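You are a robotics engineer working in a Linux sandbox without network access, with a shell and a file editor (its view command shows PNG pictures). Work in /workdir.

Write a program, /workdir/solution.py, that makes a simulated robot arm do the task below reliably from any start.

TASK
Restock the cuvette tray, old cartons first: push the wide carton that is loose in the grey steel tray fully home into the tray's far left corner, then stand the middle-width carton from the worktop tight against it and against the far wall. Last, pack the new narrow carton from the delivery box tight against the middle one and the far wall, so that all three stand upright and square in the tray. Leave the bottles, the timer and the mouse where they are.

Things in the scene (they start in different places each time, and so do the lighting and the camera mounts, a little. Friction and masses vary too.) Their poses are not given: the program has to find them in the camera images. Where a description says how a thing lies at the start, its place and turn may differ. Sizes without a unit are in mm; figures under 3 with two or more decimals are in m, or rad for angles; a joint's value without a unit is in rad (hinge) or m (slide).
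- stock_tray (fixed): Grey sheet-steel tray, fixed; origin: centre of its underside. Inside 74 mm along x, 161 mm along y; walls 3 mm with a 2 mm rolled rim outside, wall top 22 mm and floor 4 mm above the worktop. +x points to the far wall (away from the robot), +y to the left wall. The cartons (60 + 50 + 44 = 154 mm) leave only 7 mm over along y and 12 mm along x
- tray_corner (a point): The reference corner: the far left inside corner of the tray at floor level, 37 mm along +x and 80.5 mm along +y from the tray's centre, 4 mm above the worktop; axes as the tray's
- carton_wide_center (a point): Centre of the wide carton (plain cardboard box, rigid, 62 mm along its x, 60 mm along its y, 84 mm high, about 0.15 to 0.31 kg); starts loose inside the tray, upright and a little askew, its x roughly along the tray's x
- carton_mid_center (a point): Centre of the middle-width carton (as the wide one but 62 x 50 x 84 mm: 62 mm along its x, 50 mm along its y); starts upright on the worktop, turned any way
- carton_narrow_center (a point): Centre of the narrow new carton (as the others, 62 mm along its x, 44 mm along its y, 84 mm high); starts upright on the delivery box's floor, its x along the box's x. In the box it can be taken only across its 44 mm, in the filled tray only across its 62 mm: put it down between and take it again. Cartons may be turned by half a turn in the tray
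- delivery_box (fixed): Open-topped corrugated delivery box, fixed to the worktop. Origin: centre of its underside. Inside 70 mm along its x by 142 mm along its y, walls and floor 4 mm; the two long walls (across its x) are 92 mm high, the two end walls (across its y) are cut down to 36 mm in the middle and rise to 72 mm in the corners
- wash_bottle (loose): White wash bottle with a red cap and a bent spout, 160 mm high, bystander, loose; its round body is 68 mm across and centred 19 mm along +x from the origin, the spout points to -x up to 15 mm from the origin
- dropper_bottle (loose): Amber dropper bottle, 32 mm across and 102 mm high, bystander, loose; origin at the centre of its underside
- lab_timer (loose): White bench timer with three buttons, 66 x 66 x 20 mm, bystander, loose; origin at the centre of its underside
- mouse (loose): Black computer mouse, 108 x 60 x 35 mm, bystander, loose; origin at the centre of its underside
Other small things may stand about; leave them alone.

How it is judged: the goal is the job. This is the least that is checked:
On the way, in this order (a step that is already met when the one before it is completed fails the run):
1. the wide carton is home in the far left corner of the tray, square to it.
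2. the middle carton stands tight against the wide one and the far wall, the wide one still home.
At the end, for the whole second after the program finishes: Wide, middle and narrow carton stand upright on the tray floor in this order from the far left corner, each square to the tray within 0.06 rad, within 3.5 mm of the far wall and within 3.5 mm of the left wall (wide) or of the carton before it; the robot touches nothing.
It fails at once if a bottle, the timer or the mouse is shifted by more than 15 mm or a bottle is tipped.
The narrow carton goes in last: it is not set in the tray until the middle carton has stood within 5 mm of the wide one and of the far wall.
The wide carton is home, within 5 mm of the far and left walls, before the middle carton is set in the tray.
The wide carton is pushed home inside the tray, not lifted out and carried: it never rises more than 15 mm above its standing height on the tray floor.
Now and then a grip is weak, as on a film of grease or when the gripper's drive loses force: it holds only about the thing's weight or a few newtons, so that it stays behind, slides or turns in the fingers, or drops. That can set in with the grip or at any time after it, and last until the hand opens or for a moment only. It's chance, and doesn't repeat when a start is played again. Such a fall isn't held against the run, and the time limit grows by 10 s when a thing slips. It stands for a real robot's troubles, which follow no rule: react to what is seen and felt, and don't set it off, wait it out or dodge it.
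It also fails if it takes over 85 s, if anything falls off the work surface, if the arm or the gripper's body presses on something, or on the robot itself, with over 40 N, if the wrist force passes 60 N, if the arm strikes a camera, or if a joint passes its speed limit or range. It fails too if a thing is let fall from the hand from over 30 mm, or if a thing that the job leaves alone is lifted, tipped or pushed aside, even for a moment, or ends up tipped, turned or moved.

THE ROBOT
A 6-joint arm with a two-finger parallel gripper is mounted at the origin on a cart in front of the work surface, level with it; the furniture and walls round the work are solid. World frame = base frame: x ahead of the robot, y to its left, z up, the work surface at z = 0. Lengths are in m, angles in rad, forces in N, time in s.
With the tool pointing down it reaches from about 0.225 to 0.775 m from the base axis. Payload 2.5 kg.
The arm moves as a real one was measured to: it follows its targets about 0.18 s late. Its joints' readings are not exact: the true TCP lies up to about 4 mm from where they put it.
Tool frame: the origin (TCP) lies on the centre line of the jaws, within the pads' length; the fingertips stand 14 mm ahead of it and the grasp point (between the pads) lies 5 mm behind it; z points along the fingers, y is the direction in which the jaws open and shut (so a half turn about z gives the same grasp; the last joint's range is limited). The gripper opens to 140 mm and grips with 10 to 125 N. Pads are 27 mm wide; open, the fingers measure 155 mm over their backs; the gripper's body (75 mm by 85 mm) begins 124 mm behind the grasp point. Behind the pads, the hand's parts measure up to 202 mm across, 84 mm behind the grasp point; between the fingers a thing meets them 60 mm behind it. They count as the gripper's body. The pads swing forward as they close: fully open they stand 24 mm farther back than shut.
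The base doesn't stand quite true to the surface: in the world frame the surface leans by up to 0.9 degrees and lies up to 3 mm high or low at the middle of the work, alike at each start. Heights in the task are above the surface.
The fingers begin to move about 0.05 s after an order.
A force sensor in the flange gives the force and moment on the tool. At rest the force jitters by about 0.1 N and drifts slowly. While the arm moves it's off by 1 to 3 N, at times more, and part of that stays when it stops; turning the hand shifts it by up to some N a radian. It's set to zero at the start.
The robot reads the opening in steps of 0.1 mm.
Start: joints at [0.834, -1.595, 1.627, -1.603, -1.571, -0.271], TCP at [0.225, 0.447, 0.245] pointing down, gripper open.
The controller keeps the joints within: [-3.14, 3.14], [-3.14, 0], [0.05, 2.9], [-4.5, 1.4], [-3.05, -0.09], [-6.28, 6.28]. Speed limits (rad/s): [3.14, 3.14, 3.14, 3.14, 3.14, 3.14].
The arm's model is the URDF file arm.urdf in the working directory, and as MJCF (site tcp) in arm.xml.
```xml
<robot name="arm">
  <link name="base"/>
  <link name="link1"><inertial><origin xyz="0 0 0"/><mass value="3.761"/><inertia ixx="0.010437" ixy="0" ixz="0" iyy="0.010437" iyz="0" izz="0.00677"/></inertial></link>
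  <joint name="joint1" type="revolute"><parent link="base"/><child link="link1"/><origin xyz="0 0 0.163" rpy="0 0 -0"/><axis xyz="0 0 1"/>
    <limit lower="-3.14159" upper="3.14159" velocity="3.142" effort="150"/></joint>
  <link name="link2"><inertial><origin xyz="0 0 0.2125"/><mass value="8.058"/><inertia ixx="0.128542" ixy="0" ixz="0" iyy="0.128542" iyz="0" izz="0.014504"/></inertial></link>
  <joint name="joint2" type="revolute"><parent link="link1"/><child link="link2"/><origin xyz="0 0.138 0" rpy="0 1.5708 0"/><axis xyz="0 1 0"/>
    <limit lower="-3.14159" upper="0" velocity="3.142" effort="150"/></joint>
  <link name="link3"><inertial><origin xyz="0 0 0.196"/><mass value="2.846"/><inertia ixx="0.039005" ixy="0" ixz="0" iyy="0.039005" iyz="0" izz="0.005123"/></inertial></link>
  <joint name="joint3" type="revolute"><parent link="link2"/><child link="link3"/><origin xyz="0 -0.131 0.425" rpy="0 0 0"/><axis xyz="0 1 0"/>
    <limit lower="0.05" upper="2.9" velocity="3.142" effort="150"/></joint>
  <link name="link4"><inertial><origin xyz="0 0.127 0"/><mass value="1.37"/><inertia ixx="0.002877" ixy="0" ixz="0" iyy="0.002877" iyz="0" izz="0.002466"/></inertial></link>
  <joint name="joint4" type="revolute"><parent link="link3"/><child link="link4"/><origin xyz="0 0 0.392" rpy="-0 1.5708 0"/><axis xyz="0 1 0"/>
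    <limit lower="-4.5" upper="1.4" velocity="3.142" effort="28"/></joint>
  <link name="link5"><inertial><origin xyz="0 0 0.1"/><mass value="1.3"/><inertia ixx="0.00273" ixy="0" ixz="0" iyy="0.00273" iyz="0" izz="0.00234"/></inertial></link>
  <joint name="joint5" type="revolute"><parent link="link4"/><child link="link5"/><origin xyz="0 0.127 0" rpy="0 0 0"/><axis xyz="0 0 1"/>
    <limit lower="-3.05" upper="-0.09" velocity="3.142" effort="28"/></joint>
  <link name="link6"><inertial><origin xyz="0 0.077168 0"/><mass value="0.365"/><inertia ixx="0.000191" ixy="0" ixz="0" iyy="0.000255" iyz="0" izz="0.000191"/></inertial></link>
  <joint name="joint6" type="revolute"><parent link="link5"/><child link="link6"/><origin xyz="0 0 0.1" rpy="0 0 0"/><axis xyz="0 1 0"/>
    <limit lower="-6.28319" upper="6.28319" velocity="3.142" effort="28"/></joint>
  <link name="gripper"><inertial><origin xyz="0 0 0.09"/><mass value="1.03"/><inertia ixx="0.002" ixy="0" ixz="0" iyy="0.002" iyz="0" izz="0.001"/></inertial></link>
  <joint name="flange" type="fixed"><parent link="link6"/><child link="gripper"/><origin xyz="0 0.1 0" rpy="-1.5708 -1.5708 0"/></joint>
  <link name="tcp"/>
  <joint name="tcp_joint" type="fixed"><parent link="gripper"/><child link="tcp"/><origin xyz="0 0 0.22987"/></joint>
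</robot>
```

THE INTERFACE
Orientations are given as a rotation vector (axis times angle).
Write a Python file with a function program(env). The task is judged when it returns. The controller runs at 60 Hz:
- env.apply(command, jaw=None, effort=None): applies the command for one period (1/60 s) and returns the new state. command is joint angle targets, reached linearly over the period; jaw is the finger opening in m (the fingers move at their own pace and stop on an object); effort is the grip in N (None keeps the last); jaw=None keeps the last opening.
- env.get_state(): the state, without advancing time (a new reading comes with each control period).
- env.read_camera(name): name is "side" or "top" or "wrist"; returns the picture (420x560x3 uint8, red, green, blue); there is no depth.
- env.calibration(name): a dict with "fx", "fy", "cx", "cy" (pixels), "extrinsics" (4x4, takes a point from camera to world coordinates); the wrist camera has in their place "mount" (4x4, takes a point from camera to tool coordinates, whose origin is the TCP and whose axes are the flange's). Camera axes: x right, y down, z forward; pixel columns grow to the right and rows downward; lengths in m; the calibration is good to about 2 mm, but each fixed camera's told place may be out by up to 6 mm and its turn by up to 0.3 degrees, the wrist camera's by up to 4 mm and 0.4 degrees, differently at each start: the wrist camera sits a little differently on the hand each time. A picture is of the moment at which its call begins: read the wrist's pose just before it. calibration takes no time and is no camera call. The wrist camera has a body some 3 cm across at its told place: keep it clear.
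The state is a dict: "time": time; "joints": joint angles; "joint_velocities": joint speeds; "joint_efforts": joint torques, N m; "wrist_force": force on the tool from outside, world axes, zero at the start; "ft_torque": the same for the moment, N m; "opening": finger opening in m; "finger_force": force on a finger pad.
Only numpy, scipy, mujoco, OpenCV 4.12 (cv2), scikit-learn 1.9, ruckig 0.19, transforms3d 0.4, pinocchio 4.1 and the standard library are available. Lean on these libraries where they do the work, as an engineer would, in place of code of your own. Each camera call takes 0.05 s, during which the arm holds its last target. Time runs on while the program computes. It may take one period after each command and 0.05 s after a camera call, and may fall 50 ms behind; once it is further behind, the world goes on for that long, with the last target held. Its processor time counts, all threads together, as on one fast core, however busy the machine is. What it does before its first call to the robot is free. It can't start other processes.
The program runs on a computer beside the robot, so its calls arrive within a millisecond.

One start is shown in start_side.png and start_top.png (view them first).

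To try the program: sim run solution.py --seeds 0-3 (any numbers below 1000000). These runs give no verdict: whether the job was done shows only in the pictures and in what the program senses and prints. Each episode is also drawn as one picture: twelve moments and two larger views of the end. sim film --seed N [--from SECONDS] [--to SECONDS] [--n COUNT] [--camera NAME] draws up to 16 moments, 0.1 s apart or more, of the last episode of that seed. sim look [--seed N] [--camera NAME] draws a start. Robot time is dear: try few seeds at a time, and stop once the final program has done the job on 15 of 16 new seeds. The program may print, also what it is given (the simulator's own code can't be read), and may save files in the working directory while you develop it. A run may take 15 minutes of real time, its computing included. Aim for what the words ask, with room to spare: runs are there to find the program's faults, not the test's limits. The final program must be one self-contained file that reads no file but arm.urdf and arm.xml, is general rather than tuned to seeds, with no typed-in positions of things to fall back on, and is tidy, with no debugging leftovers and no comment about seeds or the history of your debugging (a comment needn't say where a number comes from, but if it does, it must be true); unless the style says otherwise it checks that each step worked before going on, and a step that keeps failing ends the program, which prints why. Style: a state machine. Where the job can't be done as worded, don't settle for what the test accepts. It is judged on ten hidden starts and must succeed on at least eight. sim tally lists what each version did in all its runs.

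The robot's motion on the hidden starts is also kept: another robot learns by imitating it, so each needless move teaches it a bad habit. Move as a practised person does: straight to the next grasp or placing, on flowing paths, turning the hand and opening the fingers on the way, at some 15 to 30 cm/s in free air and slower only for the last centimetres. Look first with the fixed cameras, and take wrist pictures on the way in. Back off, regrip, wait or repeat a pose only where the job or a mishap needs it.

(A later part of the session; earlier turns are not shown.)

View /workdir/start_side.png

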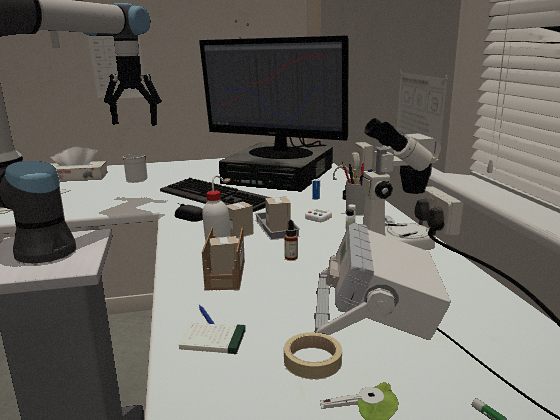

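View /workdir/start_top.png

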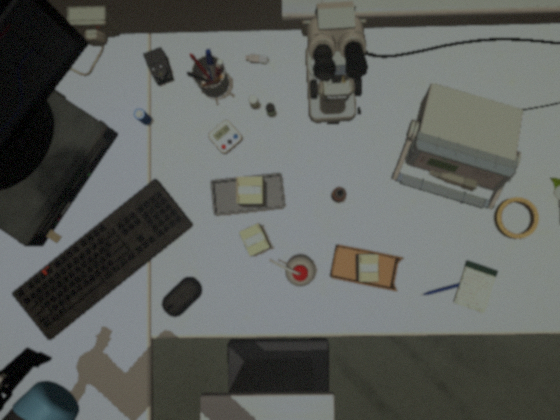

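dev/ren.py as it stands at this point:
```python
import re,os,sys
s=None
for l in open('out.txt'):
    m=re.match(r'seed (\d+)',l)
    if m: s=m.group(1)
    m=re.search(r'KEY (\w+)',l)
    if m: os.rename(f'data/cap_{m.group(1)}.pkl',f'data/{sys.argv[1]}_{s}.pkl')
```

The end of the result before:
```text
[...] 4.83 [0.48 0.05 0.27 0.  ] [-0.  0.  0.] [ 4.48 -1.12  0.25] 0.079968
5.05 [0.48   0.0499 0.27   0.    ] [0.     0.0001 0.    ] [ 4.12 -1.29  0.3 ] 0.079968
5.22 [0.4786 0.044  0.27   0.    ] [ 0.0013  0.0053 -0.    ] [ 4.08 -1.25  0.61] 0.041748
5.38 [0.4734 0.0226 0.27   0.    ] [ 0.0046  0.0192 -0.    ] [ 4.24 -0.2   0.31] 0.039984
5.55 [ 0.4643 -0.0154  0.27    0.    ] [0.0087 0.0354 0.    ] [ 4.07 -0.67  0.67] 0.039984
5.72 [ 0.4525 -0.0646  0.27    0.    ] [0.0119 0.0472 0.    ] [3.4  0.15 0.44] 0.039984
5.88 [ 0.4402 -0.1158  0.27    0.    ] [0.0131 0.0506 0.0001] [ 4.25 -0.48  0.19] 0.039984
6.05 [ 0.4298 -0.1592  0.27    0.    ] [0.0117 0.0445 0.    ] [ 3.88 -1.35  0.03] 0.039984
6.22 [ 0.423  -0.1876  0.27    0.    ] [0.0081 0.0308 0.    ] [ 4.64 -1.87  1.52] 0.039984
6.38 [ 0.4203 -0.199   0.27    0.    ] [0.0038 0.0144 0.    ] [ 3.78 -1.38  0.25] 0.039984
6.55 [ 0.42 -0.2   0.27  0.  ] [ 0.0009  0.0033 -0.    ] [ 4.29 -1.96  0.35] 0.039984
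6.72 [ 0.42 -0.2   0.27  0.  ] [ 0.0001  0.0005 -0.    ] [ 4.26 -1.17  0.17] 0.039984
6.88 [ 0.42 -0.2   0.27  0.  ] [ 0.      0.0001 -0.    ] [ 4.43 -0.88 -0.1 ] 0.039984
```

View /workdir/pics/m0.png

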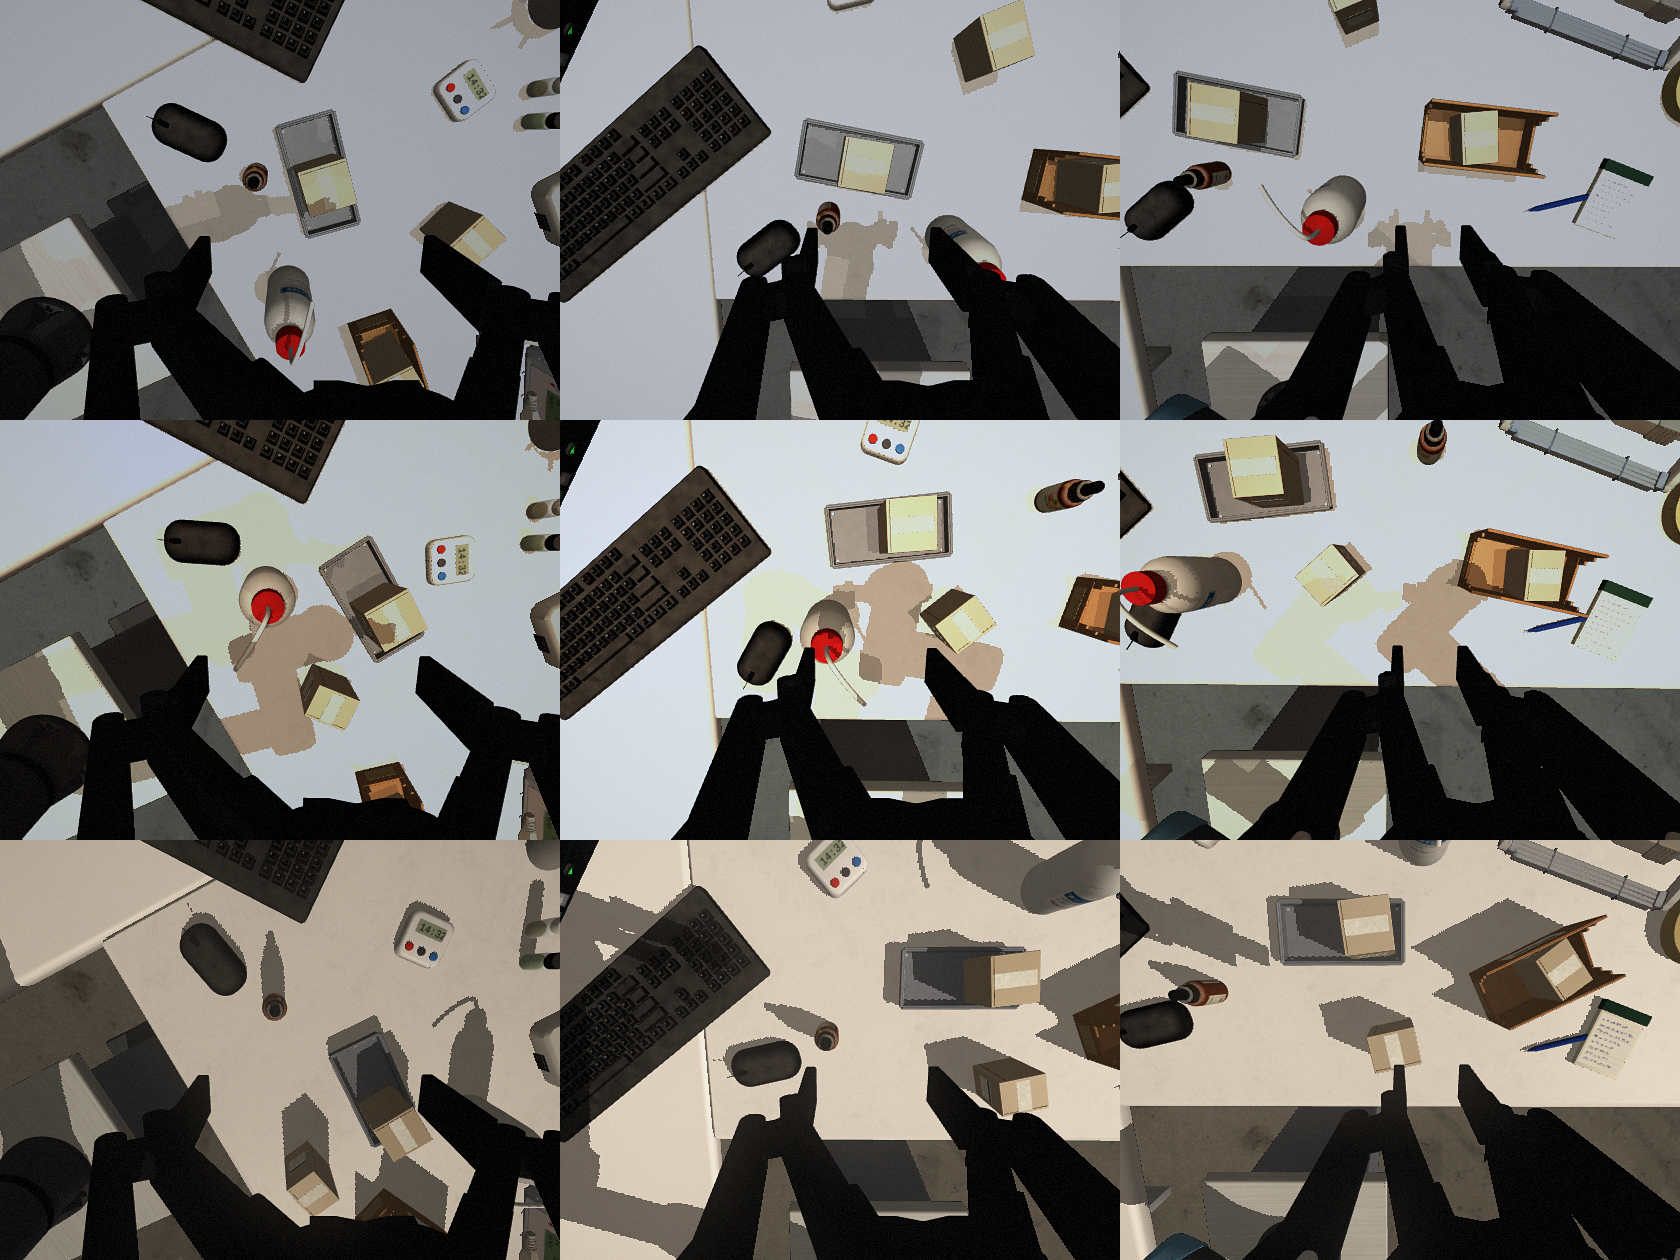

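```bash
cd /workdir; python - <<'E'
import pickle,cv2,numpy as np
def crop(s,i,x,y):
    log,pics=pickle.load(open(f'data/e1_{s}.pkl','rb'))
    return cv2.resize(pics[i][1][y:y+110,x:x+160,::-1],None,fx=5,fy=5,interpolation=cv2.INTER_NEAREST)
d=pickle.load(open('data/start_20.pkl','rb'))
s=cv2.resize(d['side'][170:280,240:400,::-1],None,fx=5,fy=5,interpolation=cv2.INTER_NEAREST)
cv2.imwrite('pics/m0.png',np.vstack([np.hstack([crop(6,3,220,100),crop(8,3,250,50)]),np.hstack([crop(20,4,135,35),crop(6,4,290,85)]),np.hstack([crop(8,4,130,100),s])]))
E
```

View /workdir/pics/m0.png

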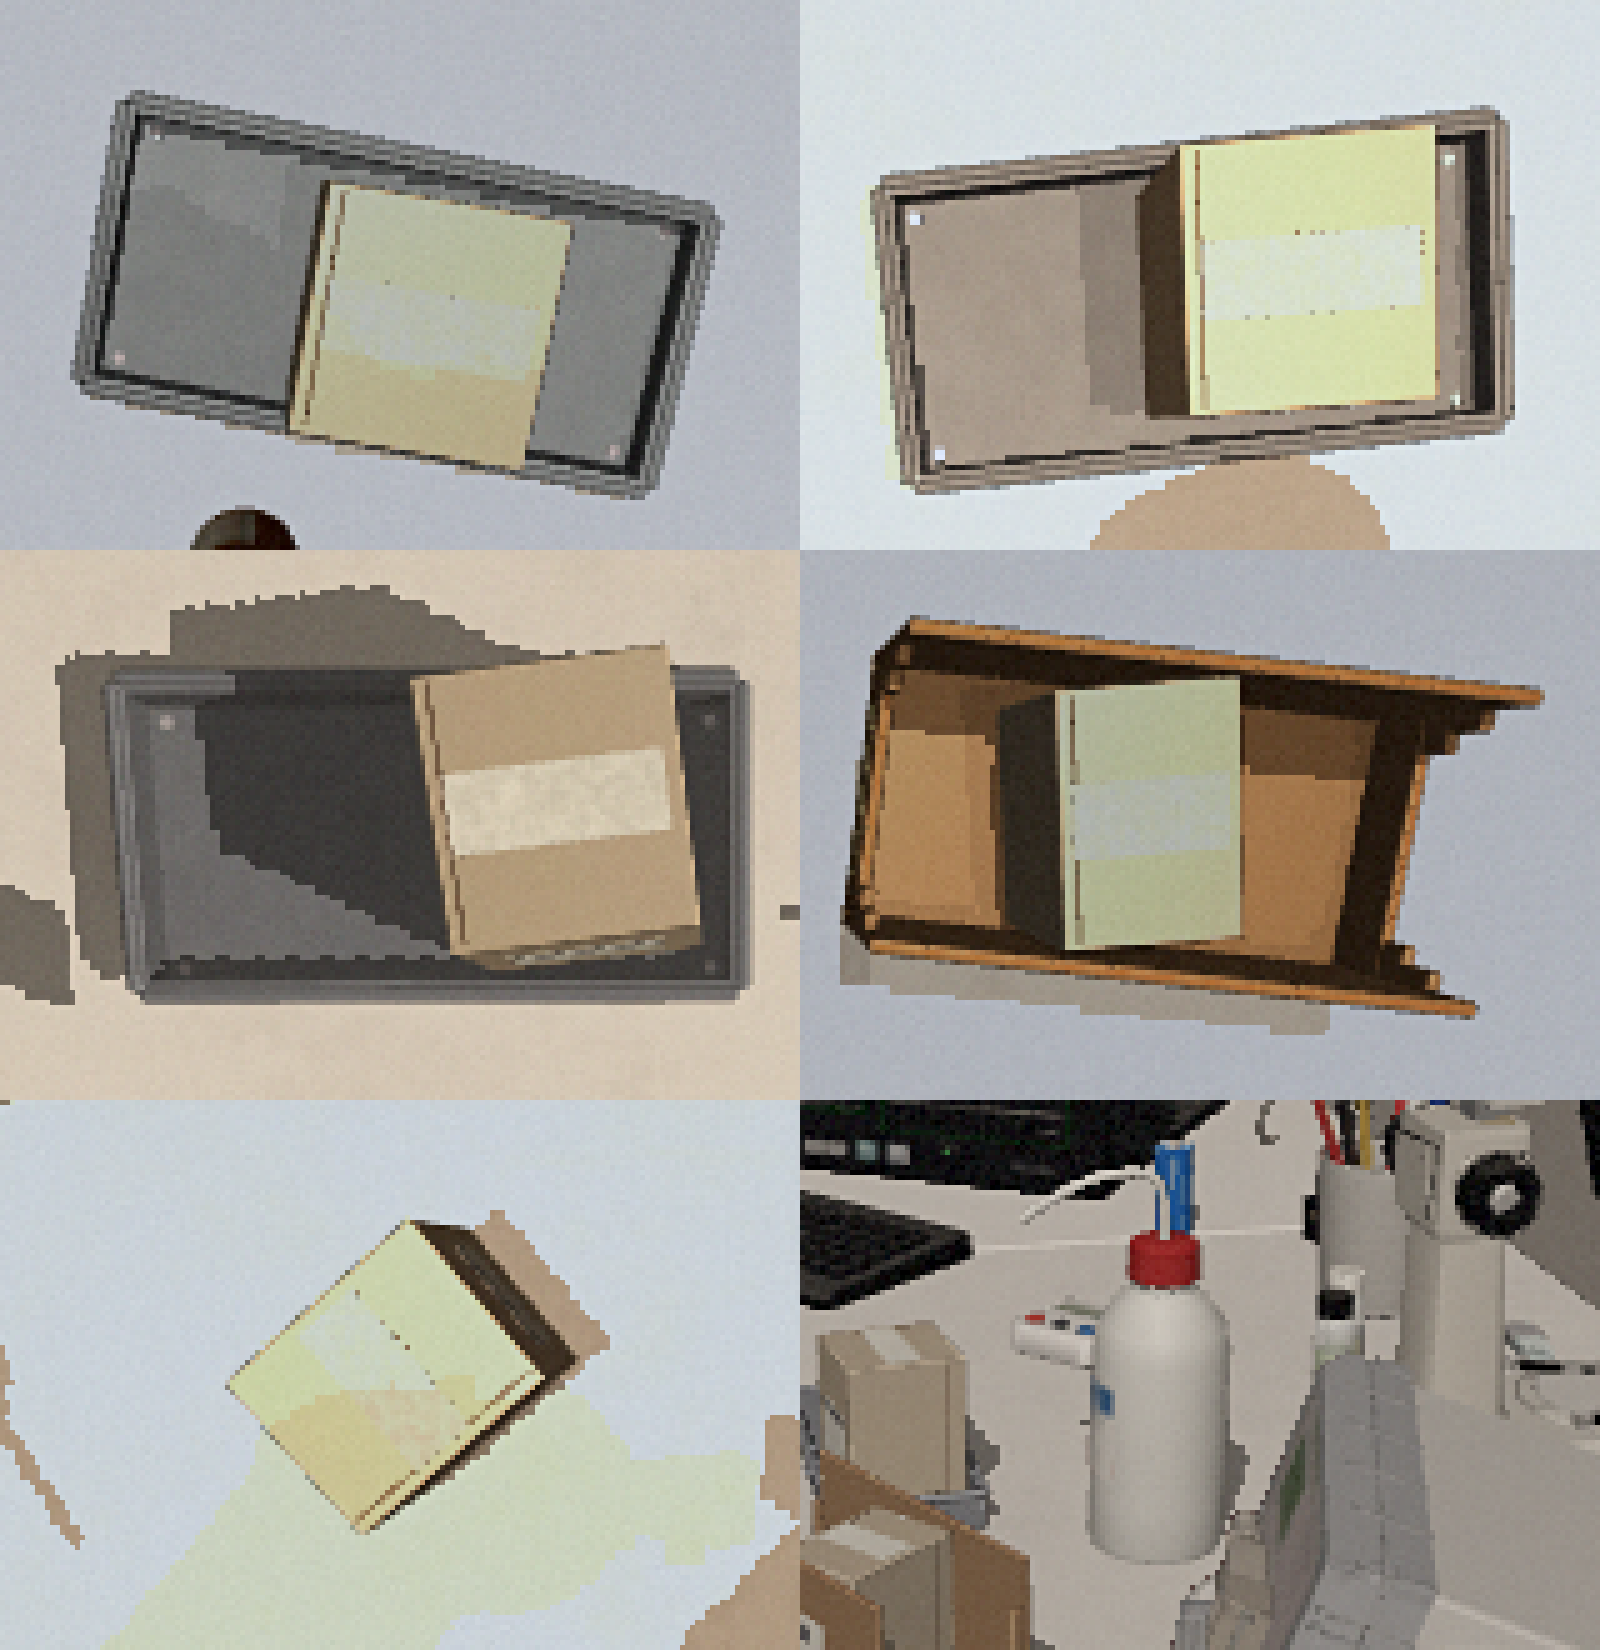

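```bash
cd /workdir; cat dev/kin.py > dev/e2.py; cat >> dev/e2.py <<'E'
PTS={'d4c2ca':[(0.35,0.05),(0.64,0.01),(0.62,-0.23),(0.36,-0.25)],'334f2c':[(0.36,0.09),(0.64,0.15),(0.68,-0.05),(0.34,-0.29)]}
def program(env):
    a=A(env); np.set_printoptions(precision=4,suppress=True)
    for x,y in PTS[a.key]:
        a.go([x,y,0.24,0.8],1.3,jaw=0); a.go([x,y,0.028,0.8],1.0); a.wait(.4)
        f0=np.mean([l[2]['wrist_force'] for l in a.log[-8:]],0); n=len(a.log)
        while a.st['wrist_force'][2]-f0[2]<3 and a.p[2]>0: a.step(a.p-[0,0,0.008/60,0])
        z=a.log[-1][1][2,3]; a.wait(.35)
        print(x,y,'tip z',z-0.014)
        if x<0.4 and y>0:
            for l in a.log[-28::2]: print('  ',l[0][2].round(5),l[1][2,3].round(5),(l[2]['wrist_force']-f0).round(2))
        a.go([x,y,0.24,0.8],1.0)
    a.save()
E
for s in 6 20; do sim run dev/e2.py --seeds $s >out.txt; cat out.txt; python dev/ren.py e2; done
cat > dev/fing.py <<'E'
import pickle,cv2,numpy as np
np.set_printoptions(precision=2,suppress=True,linewidth=200)
R=[]
for s in range(24):
    d=pickle.load(open(f'data/start_{s}.pkl','rb')); c=d['cal_wrist']; T=np.linalg.inv(c['mount'])
    g=d['wrist'].astype('f').mean(2)
    def pr(P): q=T[:3,:3]@P+T[:3,3]; return np.array([c['fx']*q[0]/q[2]+c['cx'],c['fy']*q[1]/q[2]+c['cy']])
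    out=[]
    for sg in (-1,1):
        u0,v0=pr(np.array([0.0135,sg*0.07,-0.010]))
        # inner edge at rows v0+10..16 ; tip edge
        r=int(v0)+14; prof=g[r-2:r+3,int(u0)-14:int(u0)+15].mean(0); dd=np.diff(prof)*-sg; k=dd.argmax(); w=np.clip(dd[k-1:k+2],0,None); u=int(u0)-14+k+.5+(w[2]-w[0])/w.sum()
        cc=int(round(u+sg*5)); prof=g[int(v0)-14:int(v0)+15,cc-1:cc+2].mean(1); dd=-np.diff(prof); k=dd.argmax(); w=np.clip(dd[k-1:k+2],0,None); v=int(v0)-14+k+.5+(w[2]-w[0])/w.sum()
        ue=pr(np.array([0.0135-14/1500,sg*0.07,-0.010]))[0]
        out+=[u-ue,v-v0]
    R.append(out)
R=np.array(R); print(R); print(R.mean(0),R.std(0))
E
python dev/fing.py
```

```text
seed 6: ran (24.52 s)
  peaks (forces smoothed over 0.04 s; joint_speed as a share of its limit): {'wrist_N': 55.51, 'joint_speed': 0.52}
  printed:
    0.35 0.05 tip z 0.003617304624389429
       0.01707 0.01842 [-0.47  0.07 -0.25]
       0.0168 0.01814 [-0.37  0.   -0.54]
       0.01653 0.01788 [-0.38 -0.01 -0.2 ]
       0.01627 0.01762 [-2.1   0.47  5.74]
       0.01627 0.01751 [-7.41  1.67 19.86]
       0.01627 0.01745 [-11.86   2.34  30.  ]
       0.01627 0.01741 [-15.45   2.97  37.26]
       0.01627 0.01738 [-17.68   3.46  41.61]
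       0.01627 0.01737 [-19.1    3.41  45.02]
       0.01627 0.01736 [-20.32   3.72  46.4 ]
       0.01627 0.01735 [-21.     4.2   48.47]
       0.01627 0.01734 [-21.5    4.03  49.18]
       0.01627 0.01734 [-21.7    3.7   50.16]
       0.01627 0.01734 [-21.97   4.16  50.26]
    0.64 0.01 tip z -0.0006179392759273639
    0.62 -0.23 tip z -0.0006479585347181228
    0.36 -0.25 tip z 0.0029956877427773764
    KEY d4c2ca
seed 6 drawn, picture: /workdir/pics/film_30_6.png
1 run
seed 20: ran (24.57 s)
  peaks (forces smoothed over 0.04 s; joint_speed as a share of its limit): {'wrist_N': 54.21, 'joint_speed': 0.45}
  printed:
    0.36 0.09 tip z 0.0035049914939246484
       0.01693 0.01828 [ 0.63 -0.5   0.06]
       0.01667 0.01801 [ 0.32 -0.5   0.13]
       0.0164 0.01775 [ 0.62 -0.85  0.42]
       0.01613 0.0175 [-1.81 -0.3   8.73]
       0.01613 0.01741 [-6.96 -0.31 21.89]
       0.01613 0.01734 [-11.41   0.06  31.02]
       0.01613 0.01731 [-14.35   0.2   37.33]
       0.01613 0.01729 [-16.63   0.32  41.62]
       0.01613 0.01727 [-18.06   0.7   44.44]
       0.01613 0.01726 [-19.01   0.38  46.97]
       0.01613 0.01725 [-19.66   0.69  47.8 ]
       0.01613 0.01725 [-20.19   0.59  48.88]
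       0.01613 0.01725 [-20.83   0.88  49.54]
       0.01613 0.01725 [-20.83   0.56  49.9 ]
    0.64 0.15 tip z -0.00045436433920880044
    0.68 -0.05 tip z -0.0012676396293973147
    0.34 -0.29 tip z 0.0032369985543272816
    KEY 334f2c
seed 20 drawn, picture: /workdir/pics/film_31_20.png
1 run
[[ 1.32  3.98  1.35  3.08]
 [-3.82  2.69 -4.18  2.15]
 [ 1.91  3.4   0.36  4.22]
 [-0.23  0.73  0.28  0.23]
 [ 1.42 -2.66 -2.73 -3.22]
 [ 2.41 -5.25 -0.22 -4.76]
 [ 1.19  1.98  2.87  1.3 ]
 [-1.27  1.11 -1.17  0.19]
 [-1.64  1.41 -1.41  2.23]
 [ 2.88 -0.01  2.74  0.09]
 [-2.86  2.13 -6.    1.52]
 [ 3.18  3.42  1.11  4.08]
 [-1.13 -0.89  0.19 -0.48]
 [ 3.26  0.09  4.29  0.82]
 [ 1.31  2.34  0.64  2.46]
 [-6.01  0.97 -4.65  1.07]
 [-0.9   3.97  0.26  4.27]
 [-1.09 -2.6   0.4  -1.49]
 [ 0.35  4.12  2.27  5.08]
 [-2.7   0.35 -3.74  1.54]
 [ 5.11  1.32  0.67  0.51]
 [ 0.75 -1.59  1.29 -1.48]
 [ 1.95  0.99 -0.79  0.5 ]
 [ 0.15  2.97  2.72  3.8 ]]
[ 0.23  1.04 -0.14  1.15] [2.49 2.31 2.52 2.35]
```

```bash
cd /workdir; python - <<'E'
import pickle,numpy as np
from scipy.optimize import least_squares
from scipy.signal import lfilter
P=np.array([[.35,.05,.003617],[.64,.01,-.000618],[.62,-.23,-.000648],[.36,-.25,.002996],[.36,.09,.003505],[.64,.15,-.000454],[.68,-.05,-.001268],[.34,-.29,.003237]])
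A=np.c_[np.ones(8),P[:,:2]];c=np.linalg.lstsq(A,P[:,2],rcond=None)[0];print(c,(A@c-P[:,2])*1e3)
log,_=pickle.load(open('data/e2_6.pkl','rb'))
n=160
u=np.array([l[0][:3] for l in log[:n]]);y=np.array([l[1][:3,3] for l in log[:n]])
t=np.arange(n)/60
def sim(p,u):
    tt=np.arange(0,t[-1]+.01,0.001); x=np.interp(tt-p[0],t,u)-u[0]
    for tau in p[1:]:
        a=np.exp(-0.001/abs(tau)); x=lfilter([1-a],[1,-a],x)
    return np.interp(t,tt,x)+u[0]
for p0 in ([.08,.1],[.05,.09,.02]):
    r=least_squares(lambda p:(sim(p,u[:,2])-y[:,2])[90:]*1e3,p0,diff_step=1e-2);print(r.x,np.abs(r.fun).max())
E
```

```text
[ 0.00852438 -0.01430867  0.0014162 ] [-0.02984721 -0.0010097  -0.02472437  0.02320598 -0.0042859   0.03325835
 -0.00832854  0.01173138]
[0.07294827 0.09551166] 0.26866127180125154
[0.04555025 0.08839524 0.03464618] 0.13223362639691594
```

```bash
cd /workdir; mkdir -p src; cat > src/a_head.py <<'E'
"""Restock the cuvette tray: push the wide carton home, add the middle one, then the narrow one.

The top camera gives a first survey, wrist pictures taken on the way refine it, and the force
sensor finds the walls. The job is the state machine in class Restock.

Everything is worked out in the bench frame, whose plane z = 0 is the worktop. A *spot* is
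(x, y, turn) on the worktop. A hand *pose* is (x, y, z, turn, lean) of the TCP: turn is the heading
of the tool's x axis, the side that carries the camera, and lean tips the hand about the jaw axis.
"""
from dataclasses import dataclass

import cv2
import mujoco
import numpy as np
import ruckig
from scipy.optimize import least_squares
from scipy.spatial.transform import Rotation

cv2.setNumThreads(1)

# The worktop as touched with the fingertips: z = height + slope . (x, y) in the base frame.
BENCH_HEIGHT, BENCH_SLOPE = 0.0085, (-0.0143, 0.0014)
WORK_AREA = np.array([[0.27, -0.46], [0.79, 0.34]])

CARTON_LENGTH, CARTON_HEIGHT = 0.062, 0.084
CARTON_WIDTHS = {'wide': 0.060, 'middle': 0.050, 'narrow': 0.044}
TRAY_INSIDE, TRAY_OUTSIDE = np.array([0.074, 0.161]), np.array([0.084, 0.171])
TRAY_RIM, TRAY_ROLL, TRAY_FLOOR = 0.022, 0.020, 0.004
BOX_OUTSIDE, BOX_HEIGHT, BOX_FLOOR = np.array([0.078, 0.150]), 0.092, 0.004
WASH_RADIUS, WASH_HEIGHT, CAP_RADIUS = 0.034, 0.160, 0.017
SPOUT_LENGTH, SPOUT_HEIGHT = 0.080, 0.200
DROPPER_RADIUS, DROPPER_HEIGHT = 0.016, 0.102
CLUTTER_HEIGHT = 0.035

FULL_OPENING, PAD_WIDTH, PAD_THICKNESS = 0.140, 0.027, 0.0075


class Failure(Exception):
    """The job cannot go on."""


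# ---------------------------------------------------------------------------------- geometry

def transform(rotation, translation):
    matrix = np.eye(4)
    matrix[:3, :3], matrix[:3, 3] = rotation, translation
    return matrix


BENCH_TO_BASE = transform(
    Rotation.from_rotvec([BENCH_SLOPE[1], -BENCH_SLOPE[0], 0]).as_matrix(), [0, 0, BENCH_HEIGHT])
BASE_TO_BENCH = np.linalg.inv(BENCH_TO_BASE)


def turned(vectors, angle):
    c, s = np.cos(angle), np.sin(angle)
    return np.asarray(vectors) @ np.array([[c, s], [-s, c]])


def to_bench(spot, points):
    return spot[:2] + turned(points, spot[2])


def to_local(spot, points):
    return turned(np.asarray(points) - spot[:2], -spot[2])


def nearest_angle(angle, reference, period=np.pi):
    return angle - period * np.round((angle - reference) / period)


def corners(spot, size):
    return to_bench(spot, np.array([[1, 1], [-1, 1], [-1, -1], [1, -1]]) * size / 2)


def at_height(points, z):
    points = np.asarray(points)
    return np.concatenate([points, np.full(points.shape[:-1] + (1,), z)], axis=-1)


def tip_reach(opening):
    """How far the fingertips stand ahead of the TCP: the pads swing back as they open."""
    return 0.014 - 0.024 * (opening / FULL_OPENING) ** 2


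@dataclass
class Carton:
    name: str
    spot: np.ndarray
    base: float = 0.0

    @property
    def size(self):
        return np.array([CARTON_LENGTH, CARTON_WIDTHS[self.name]])

    @property
    def top(self):
        return self.base + CARTON_HEIGHT

E
cat > src/b_vision.py <<'E'

# ------------------------------------------------------------------------------------ vision

class View:
    """A picture and the camera that took it."""

    def __init__(self, image, calibration, camera_pose):
        lens = np.array([[calibration['fx'], 0, calibration['cx']],
                         [0, calibration['fy'], calibration['cy']], [0, 0, 1]])
        self.image = image.astype(np.float32)
        self.matrix = lens @ np.linalg.inv(camera_pose)[:3]
        self.eye, self.focal = camera_pose[:3, 3], calibration['fx']
        self.blind = np.zeros(image.shape[:2], np.uint8)

    def project(self, points):
        rays = points @ self.matrix[:, :3].T + self.matrix[:, 3]
        return (rays[..., :2] / np.maximum(rays[..., 2:], 1e-3)).astype(np.float32)

    def colours(self, points):
        """Colours at a two-dimensional array of points."""
        return cv2.remap(self.image, self.project(points), None, cv2.INTER_LINEAR,
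                         borderMode=cv2.BORDER_REPLICATE)

    def sees(self, points, blind):
        return cv2.remap(blind, self.project(points), None, cv2.INTER_NEAREST, borderValue=1) == 0

    def cover(self, mask, points):
        """Marks in the mask what a convex body hides."""
        hull = cv2.convexHull(np.round(self.project(points)).astype(np.int32))
        cv2.fillConvexPoly(mask, hull, 1)
        cv2.polylines(mask, [hull], True, 1, 5)


def light_and_tint(colours):
    """Log brightness, yellowness and redness."""
    red, green, blue = np.moveaxis(np.log(colours + 12), -1, 0)
    return (red + green + blue) / 3, (red + green) / 2 - blue, red - green


def carton_edge(inside, outside):
    """A carton's top is brighter than its sides and the tray, and yellower than the worktop."""
    light, yellow, red = (a - b for a, b in zip(inside, outside))
    return np.maximum(light, 0) + 2 * np.maximum(yellow, 0) + np.abs(red)


def tray_edge(inside, outside):
    """The tray's rim is darker than the worktop, and bluer than a shadow on it."""
    light, yellow, _ = (a - b for a, b in zip(inside, outside))
    return np.maximum(-light, 0) + np.maximum(-yellow, 0)


def peak(values, scores):
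    """Place and height of the highest score, between the samples."""
    k = int(np.argmax(scores))
    if k in (0, len(scores) - 1):
        return values[k], scores[k]
    before, at, after = scores[k - 1:k + 2]
    shift = 0.5 * (before - after) / min(before - 2 * at + after, -1e-9)
    return values[k] + shift * (values[1] - values[0]), at


def fit_outline(view, spot, size, z, edge, reach, swing, blind=None):
    """Moves a level rectangle, by up to reach and swing, onto the edges in the picture.

    Returns its spot and the share of its visible outline that lies on an edge; the share is zero
    if too little is visible to fix the spot.
    """
    blind = view.blind if blind is None else blind
    pixel = np.linalg.norm(view.eye - at_height(spot[:2], z)) / view.focal
    normals = np.array([[1, 0], [-1, 0], [0, 1], [0, -1]])
    along = np.linspace(-0.44, 0.44, 22)[:, None]
    outline = normals[:, None] * size / 2 + along * (np.abs(normals[:, ::-1]) * size)[:, None]

    def profiles(trial, offsets, lap):
        """Edge strength and visibility by side, place along the side and offset."""
        local = outline[:, :, None] + offsets[:, None] * normals[:, None, None]
        points = at_height(to_bench(trial, local), z).reshape(-1, len(offsets), 3)
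        features = light_and_tint(view.colours(points))
        strength = edge([f[:, :-2 * lap] for f in features], [f[:, 2 * lap:] for f in features])
        seen = view.sees(points, blind)[:, lap:-lap]
        shape = (4, len(along), -1)
        return np.log1p(strength / 0.08).reshape(shape), seen.reshape(shape)

    def slide(trial, span, lap):
        count = int(np.ceil(span * lap / pixel))
        offsets = np.arange(-count - lap, count + lap + 1) * pixel / lap
        strength, seen = profiles(trial, offsets, lap)
        filler = 0.6
        sides = np.where(seen, strength, filler).mean(axis=1)
        found = [peak(offsets[lap:-lap], sides[k] + sides[k + 1, ::-1]) for k in (0, 2)]
        return np.r_[to_bench(trial, [f[0] for f in found]), trial[2]], sum(f[1] for f in found)

    notch = 2 * pixel / size.max()
    for span, half, step, lap in ((reach, swing, 1.5 * notch, 1), (3 * pixel, 1.5 * notch, notch / 2, 2)):
        count = int(np.ceil(half / step))
        angles = spot[2] + step * np.arange(-count, count + 1)
        results = [slide(np.r_[spot[:2], angle], span, lap) for angle in angles]
        scores = [score for _, score in results]
        spot = np.r_[results[np.argmax(scores)][0][:2], peak(angles, scores)[0]]
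    strength, seen = profiles(spot, np.arange(-2, 3) * pixel, 1)
    hits, seen = strength.max(axis=2) > 0.8, seen[:, :, 1]
    if min(seen[:2].sum(), seen[2:].sum()) < 8:
        return spot, 0.0
    return spot, hits[seen].mean()


class Overview:
    """The top camera's picture, redrawn as maps of the work area."""

    CELL = 0.0025

    def __init__(self, view):
        self.view = view
        axes = [np.arange(low, high, self.CELL) for low, high in WORK_AREA.T]
        self.grid = np.stack(np.meshgrid(*axes, indexing='ij'), axis=-1)
        self.worktop = [np.median(f[20:-20, 60:-60]) for f in self.features(0, (0, 0, 0))]

    def features(self, z, worktop=None):
        """Brightness and tints, relative to the worktop's, of what lies at height z."""
        colours = cv2.GaussianBlur(self.view.colours(at_height(self.grid, z)), (0, 0), 0.7)
        return [f - w for f, w in zip(light_and_tint(colours), worktop or self.worktop)]

    def near(self, spot, size):
        return np.all(np.abs(to_local(spot, self.grid)) < np.asarray(size) / 2, axis=-1)

    def match(self, likeness, size, angles, allowed=True):
        """The rectangle that is most unlike its surround: its spot and that contrast."""
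        rim = 0.008
        count = int((np.hypot(*size) / 2 + 2 * rim) / self.CELL)
        cells = np.moveaxis(np.mgrid[-count:count + 1, -count:count + 1], 0, -1) * self.CELL
        best = (None, -np.inf)
        for angle in angles:
            beyond = (np.abs(turned(cells, -angle)) - np.asarray(size) / 2).max(axis=-1)
            inside = np.clip(0.5 - beyond / self.CELL, 0, 1)
            around = np.clip(0.5 - (beyond - rim) / self.CELL, 0, 1) - inside
            kernel = (inside / inside.sum() - around / around.sum()).astype(np.float32)
            scores = np.where(allowed, cv2.filter2D(likeness, -1, kernel), -1)
            k = np.unravel_index(np.argmax(scores), scores.shape)
            if scores[k] > best[1]:
                best = (np.r_[self.grid[k], angle], scores[k])
        return best

    def cardboard(self, z):
        light, yellow, red = self.features(z)
        tan = ramp(yellow, 0.03, 0.10) * ramp(light, -0.42, -0.25) * ramp(red, 0.22, 0.15)
        return cv2.morphologyEx(tan, cv2.MORPH_CLOSE, np.ones((3, 3)))

    def find_box(self):
        _, yellow, red = self.features(BOX_HEIGHT / 2)
        brown = ramp(yellow + red, 0.25, 0.45) * ramp(self.features(BOX_HEIGHT / 2)[0], -1.5, -1.1)
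        filled = np.maximum(brown, 0.7 * self.cardboard(BOX_HEIGHT / 2))
        return self.match(filled, BOX_OUTSIDE + 0.004, np.arange(-1.55, 1.55, 0.07))

    def find_carton(self, name, base, allowed, angles=np.arange(0, np.pi, 0.13)):
        carton = Carton(name, None, base)
        spot, contrast = self.match(self.cardboard(carton.top), carton.size, angles, allowed)
        carton.spot, _ = fit_outline(self.view, spot, carton.size, carton.top, carton_edge, 0.005, 0.1)
        return carton, contrast


def ramp(values, low, high):
    return np.clip((values - low) / (high - low), 0, 1).astype(np.float32)

E
cat > dev/tv.py <<'E'
import pickle,sys,time
exec(open('src/a_head.py').read()+open('src/b_vision.py').read())
rows=[]
for s in map(int,sys.argv[1:]):
    d=pickle.load(open(f'data/start_{s}.pkl','rb'))
    v=View(d['top'],d['cal_top'],BASE_TO_BENCH@d['cal_top']['extrinsics']); o=Overview(v)
    L,Y,R=o.features(0.046)
    f=lambda a:np.dstack([np.clip(a,0,1)*255]*3)[::-1,::-1]
    brown = ramp(Y + R, 0.25, 0.45) * ramp(L, -1.5, -1.1)
    rows.append(np.hstack([v.colours(at_height(o.grid,0.046))[::-1,::-1,::-1],f(o.cardboard(0.086)),f(brown)]))
n=len(rows)//2
cv2.imwrite('pics/m0.png',np.hstack([np.vstack(rows[:n]),np.vstack(rows[n:])]).astype('u1'))
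E
python dev/tv.py 4 5 6 8 10 11 15 16 17 18 20 22 23 14
```

View /workdir/pics/m0.png

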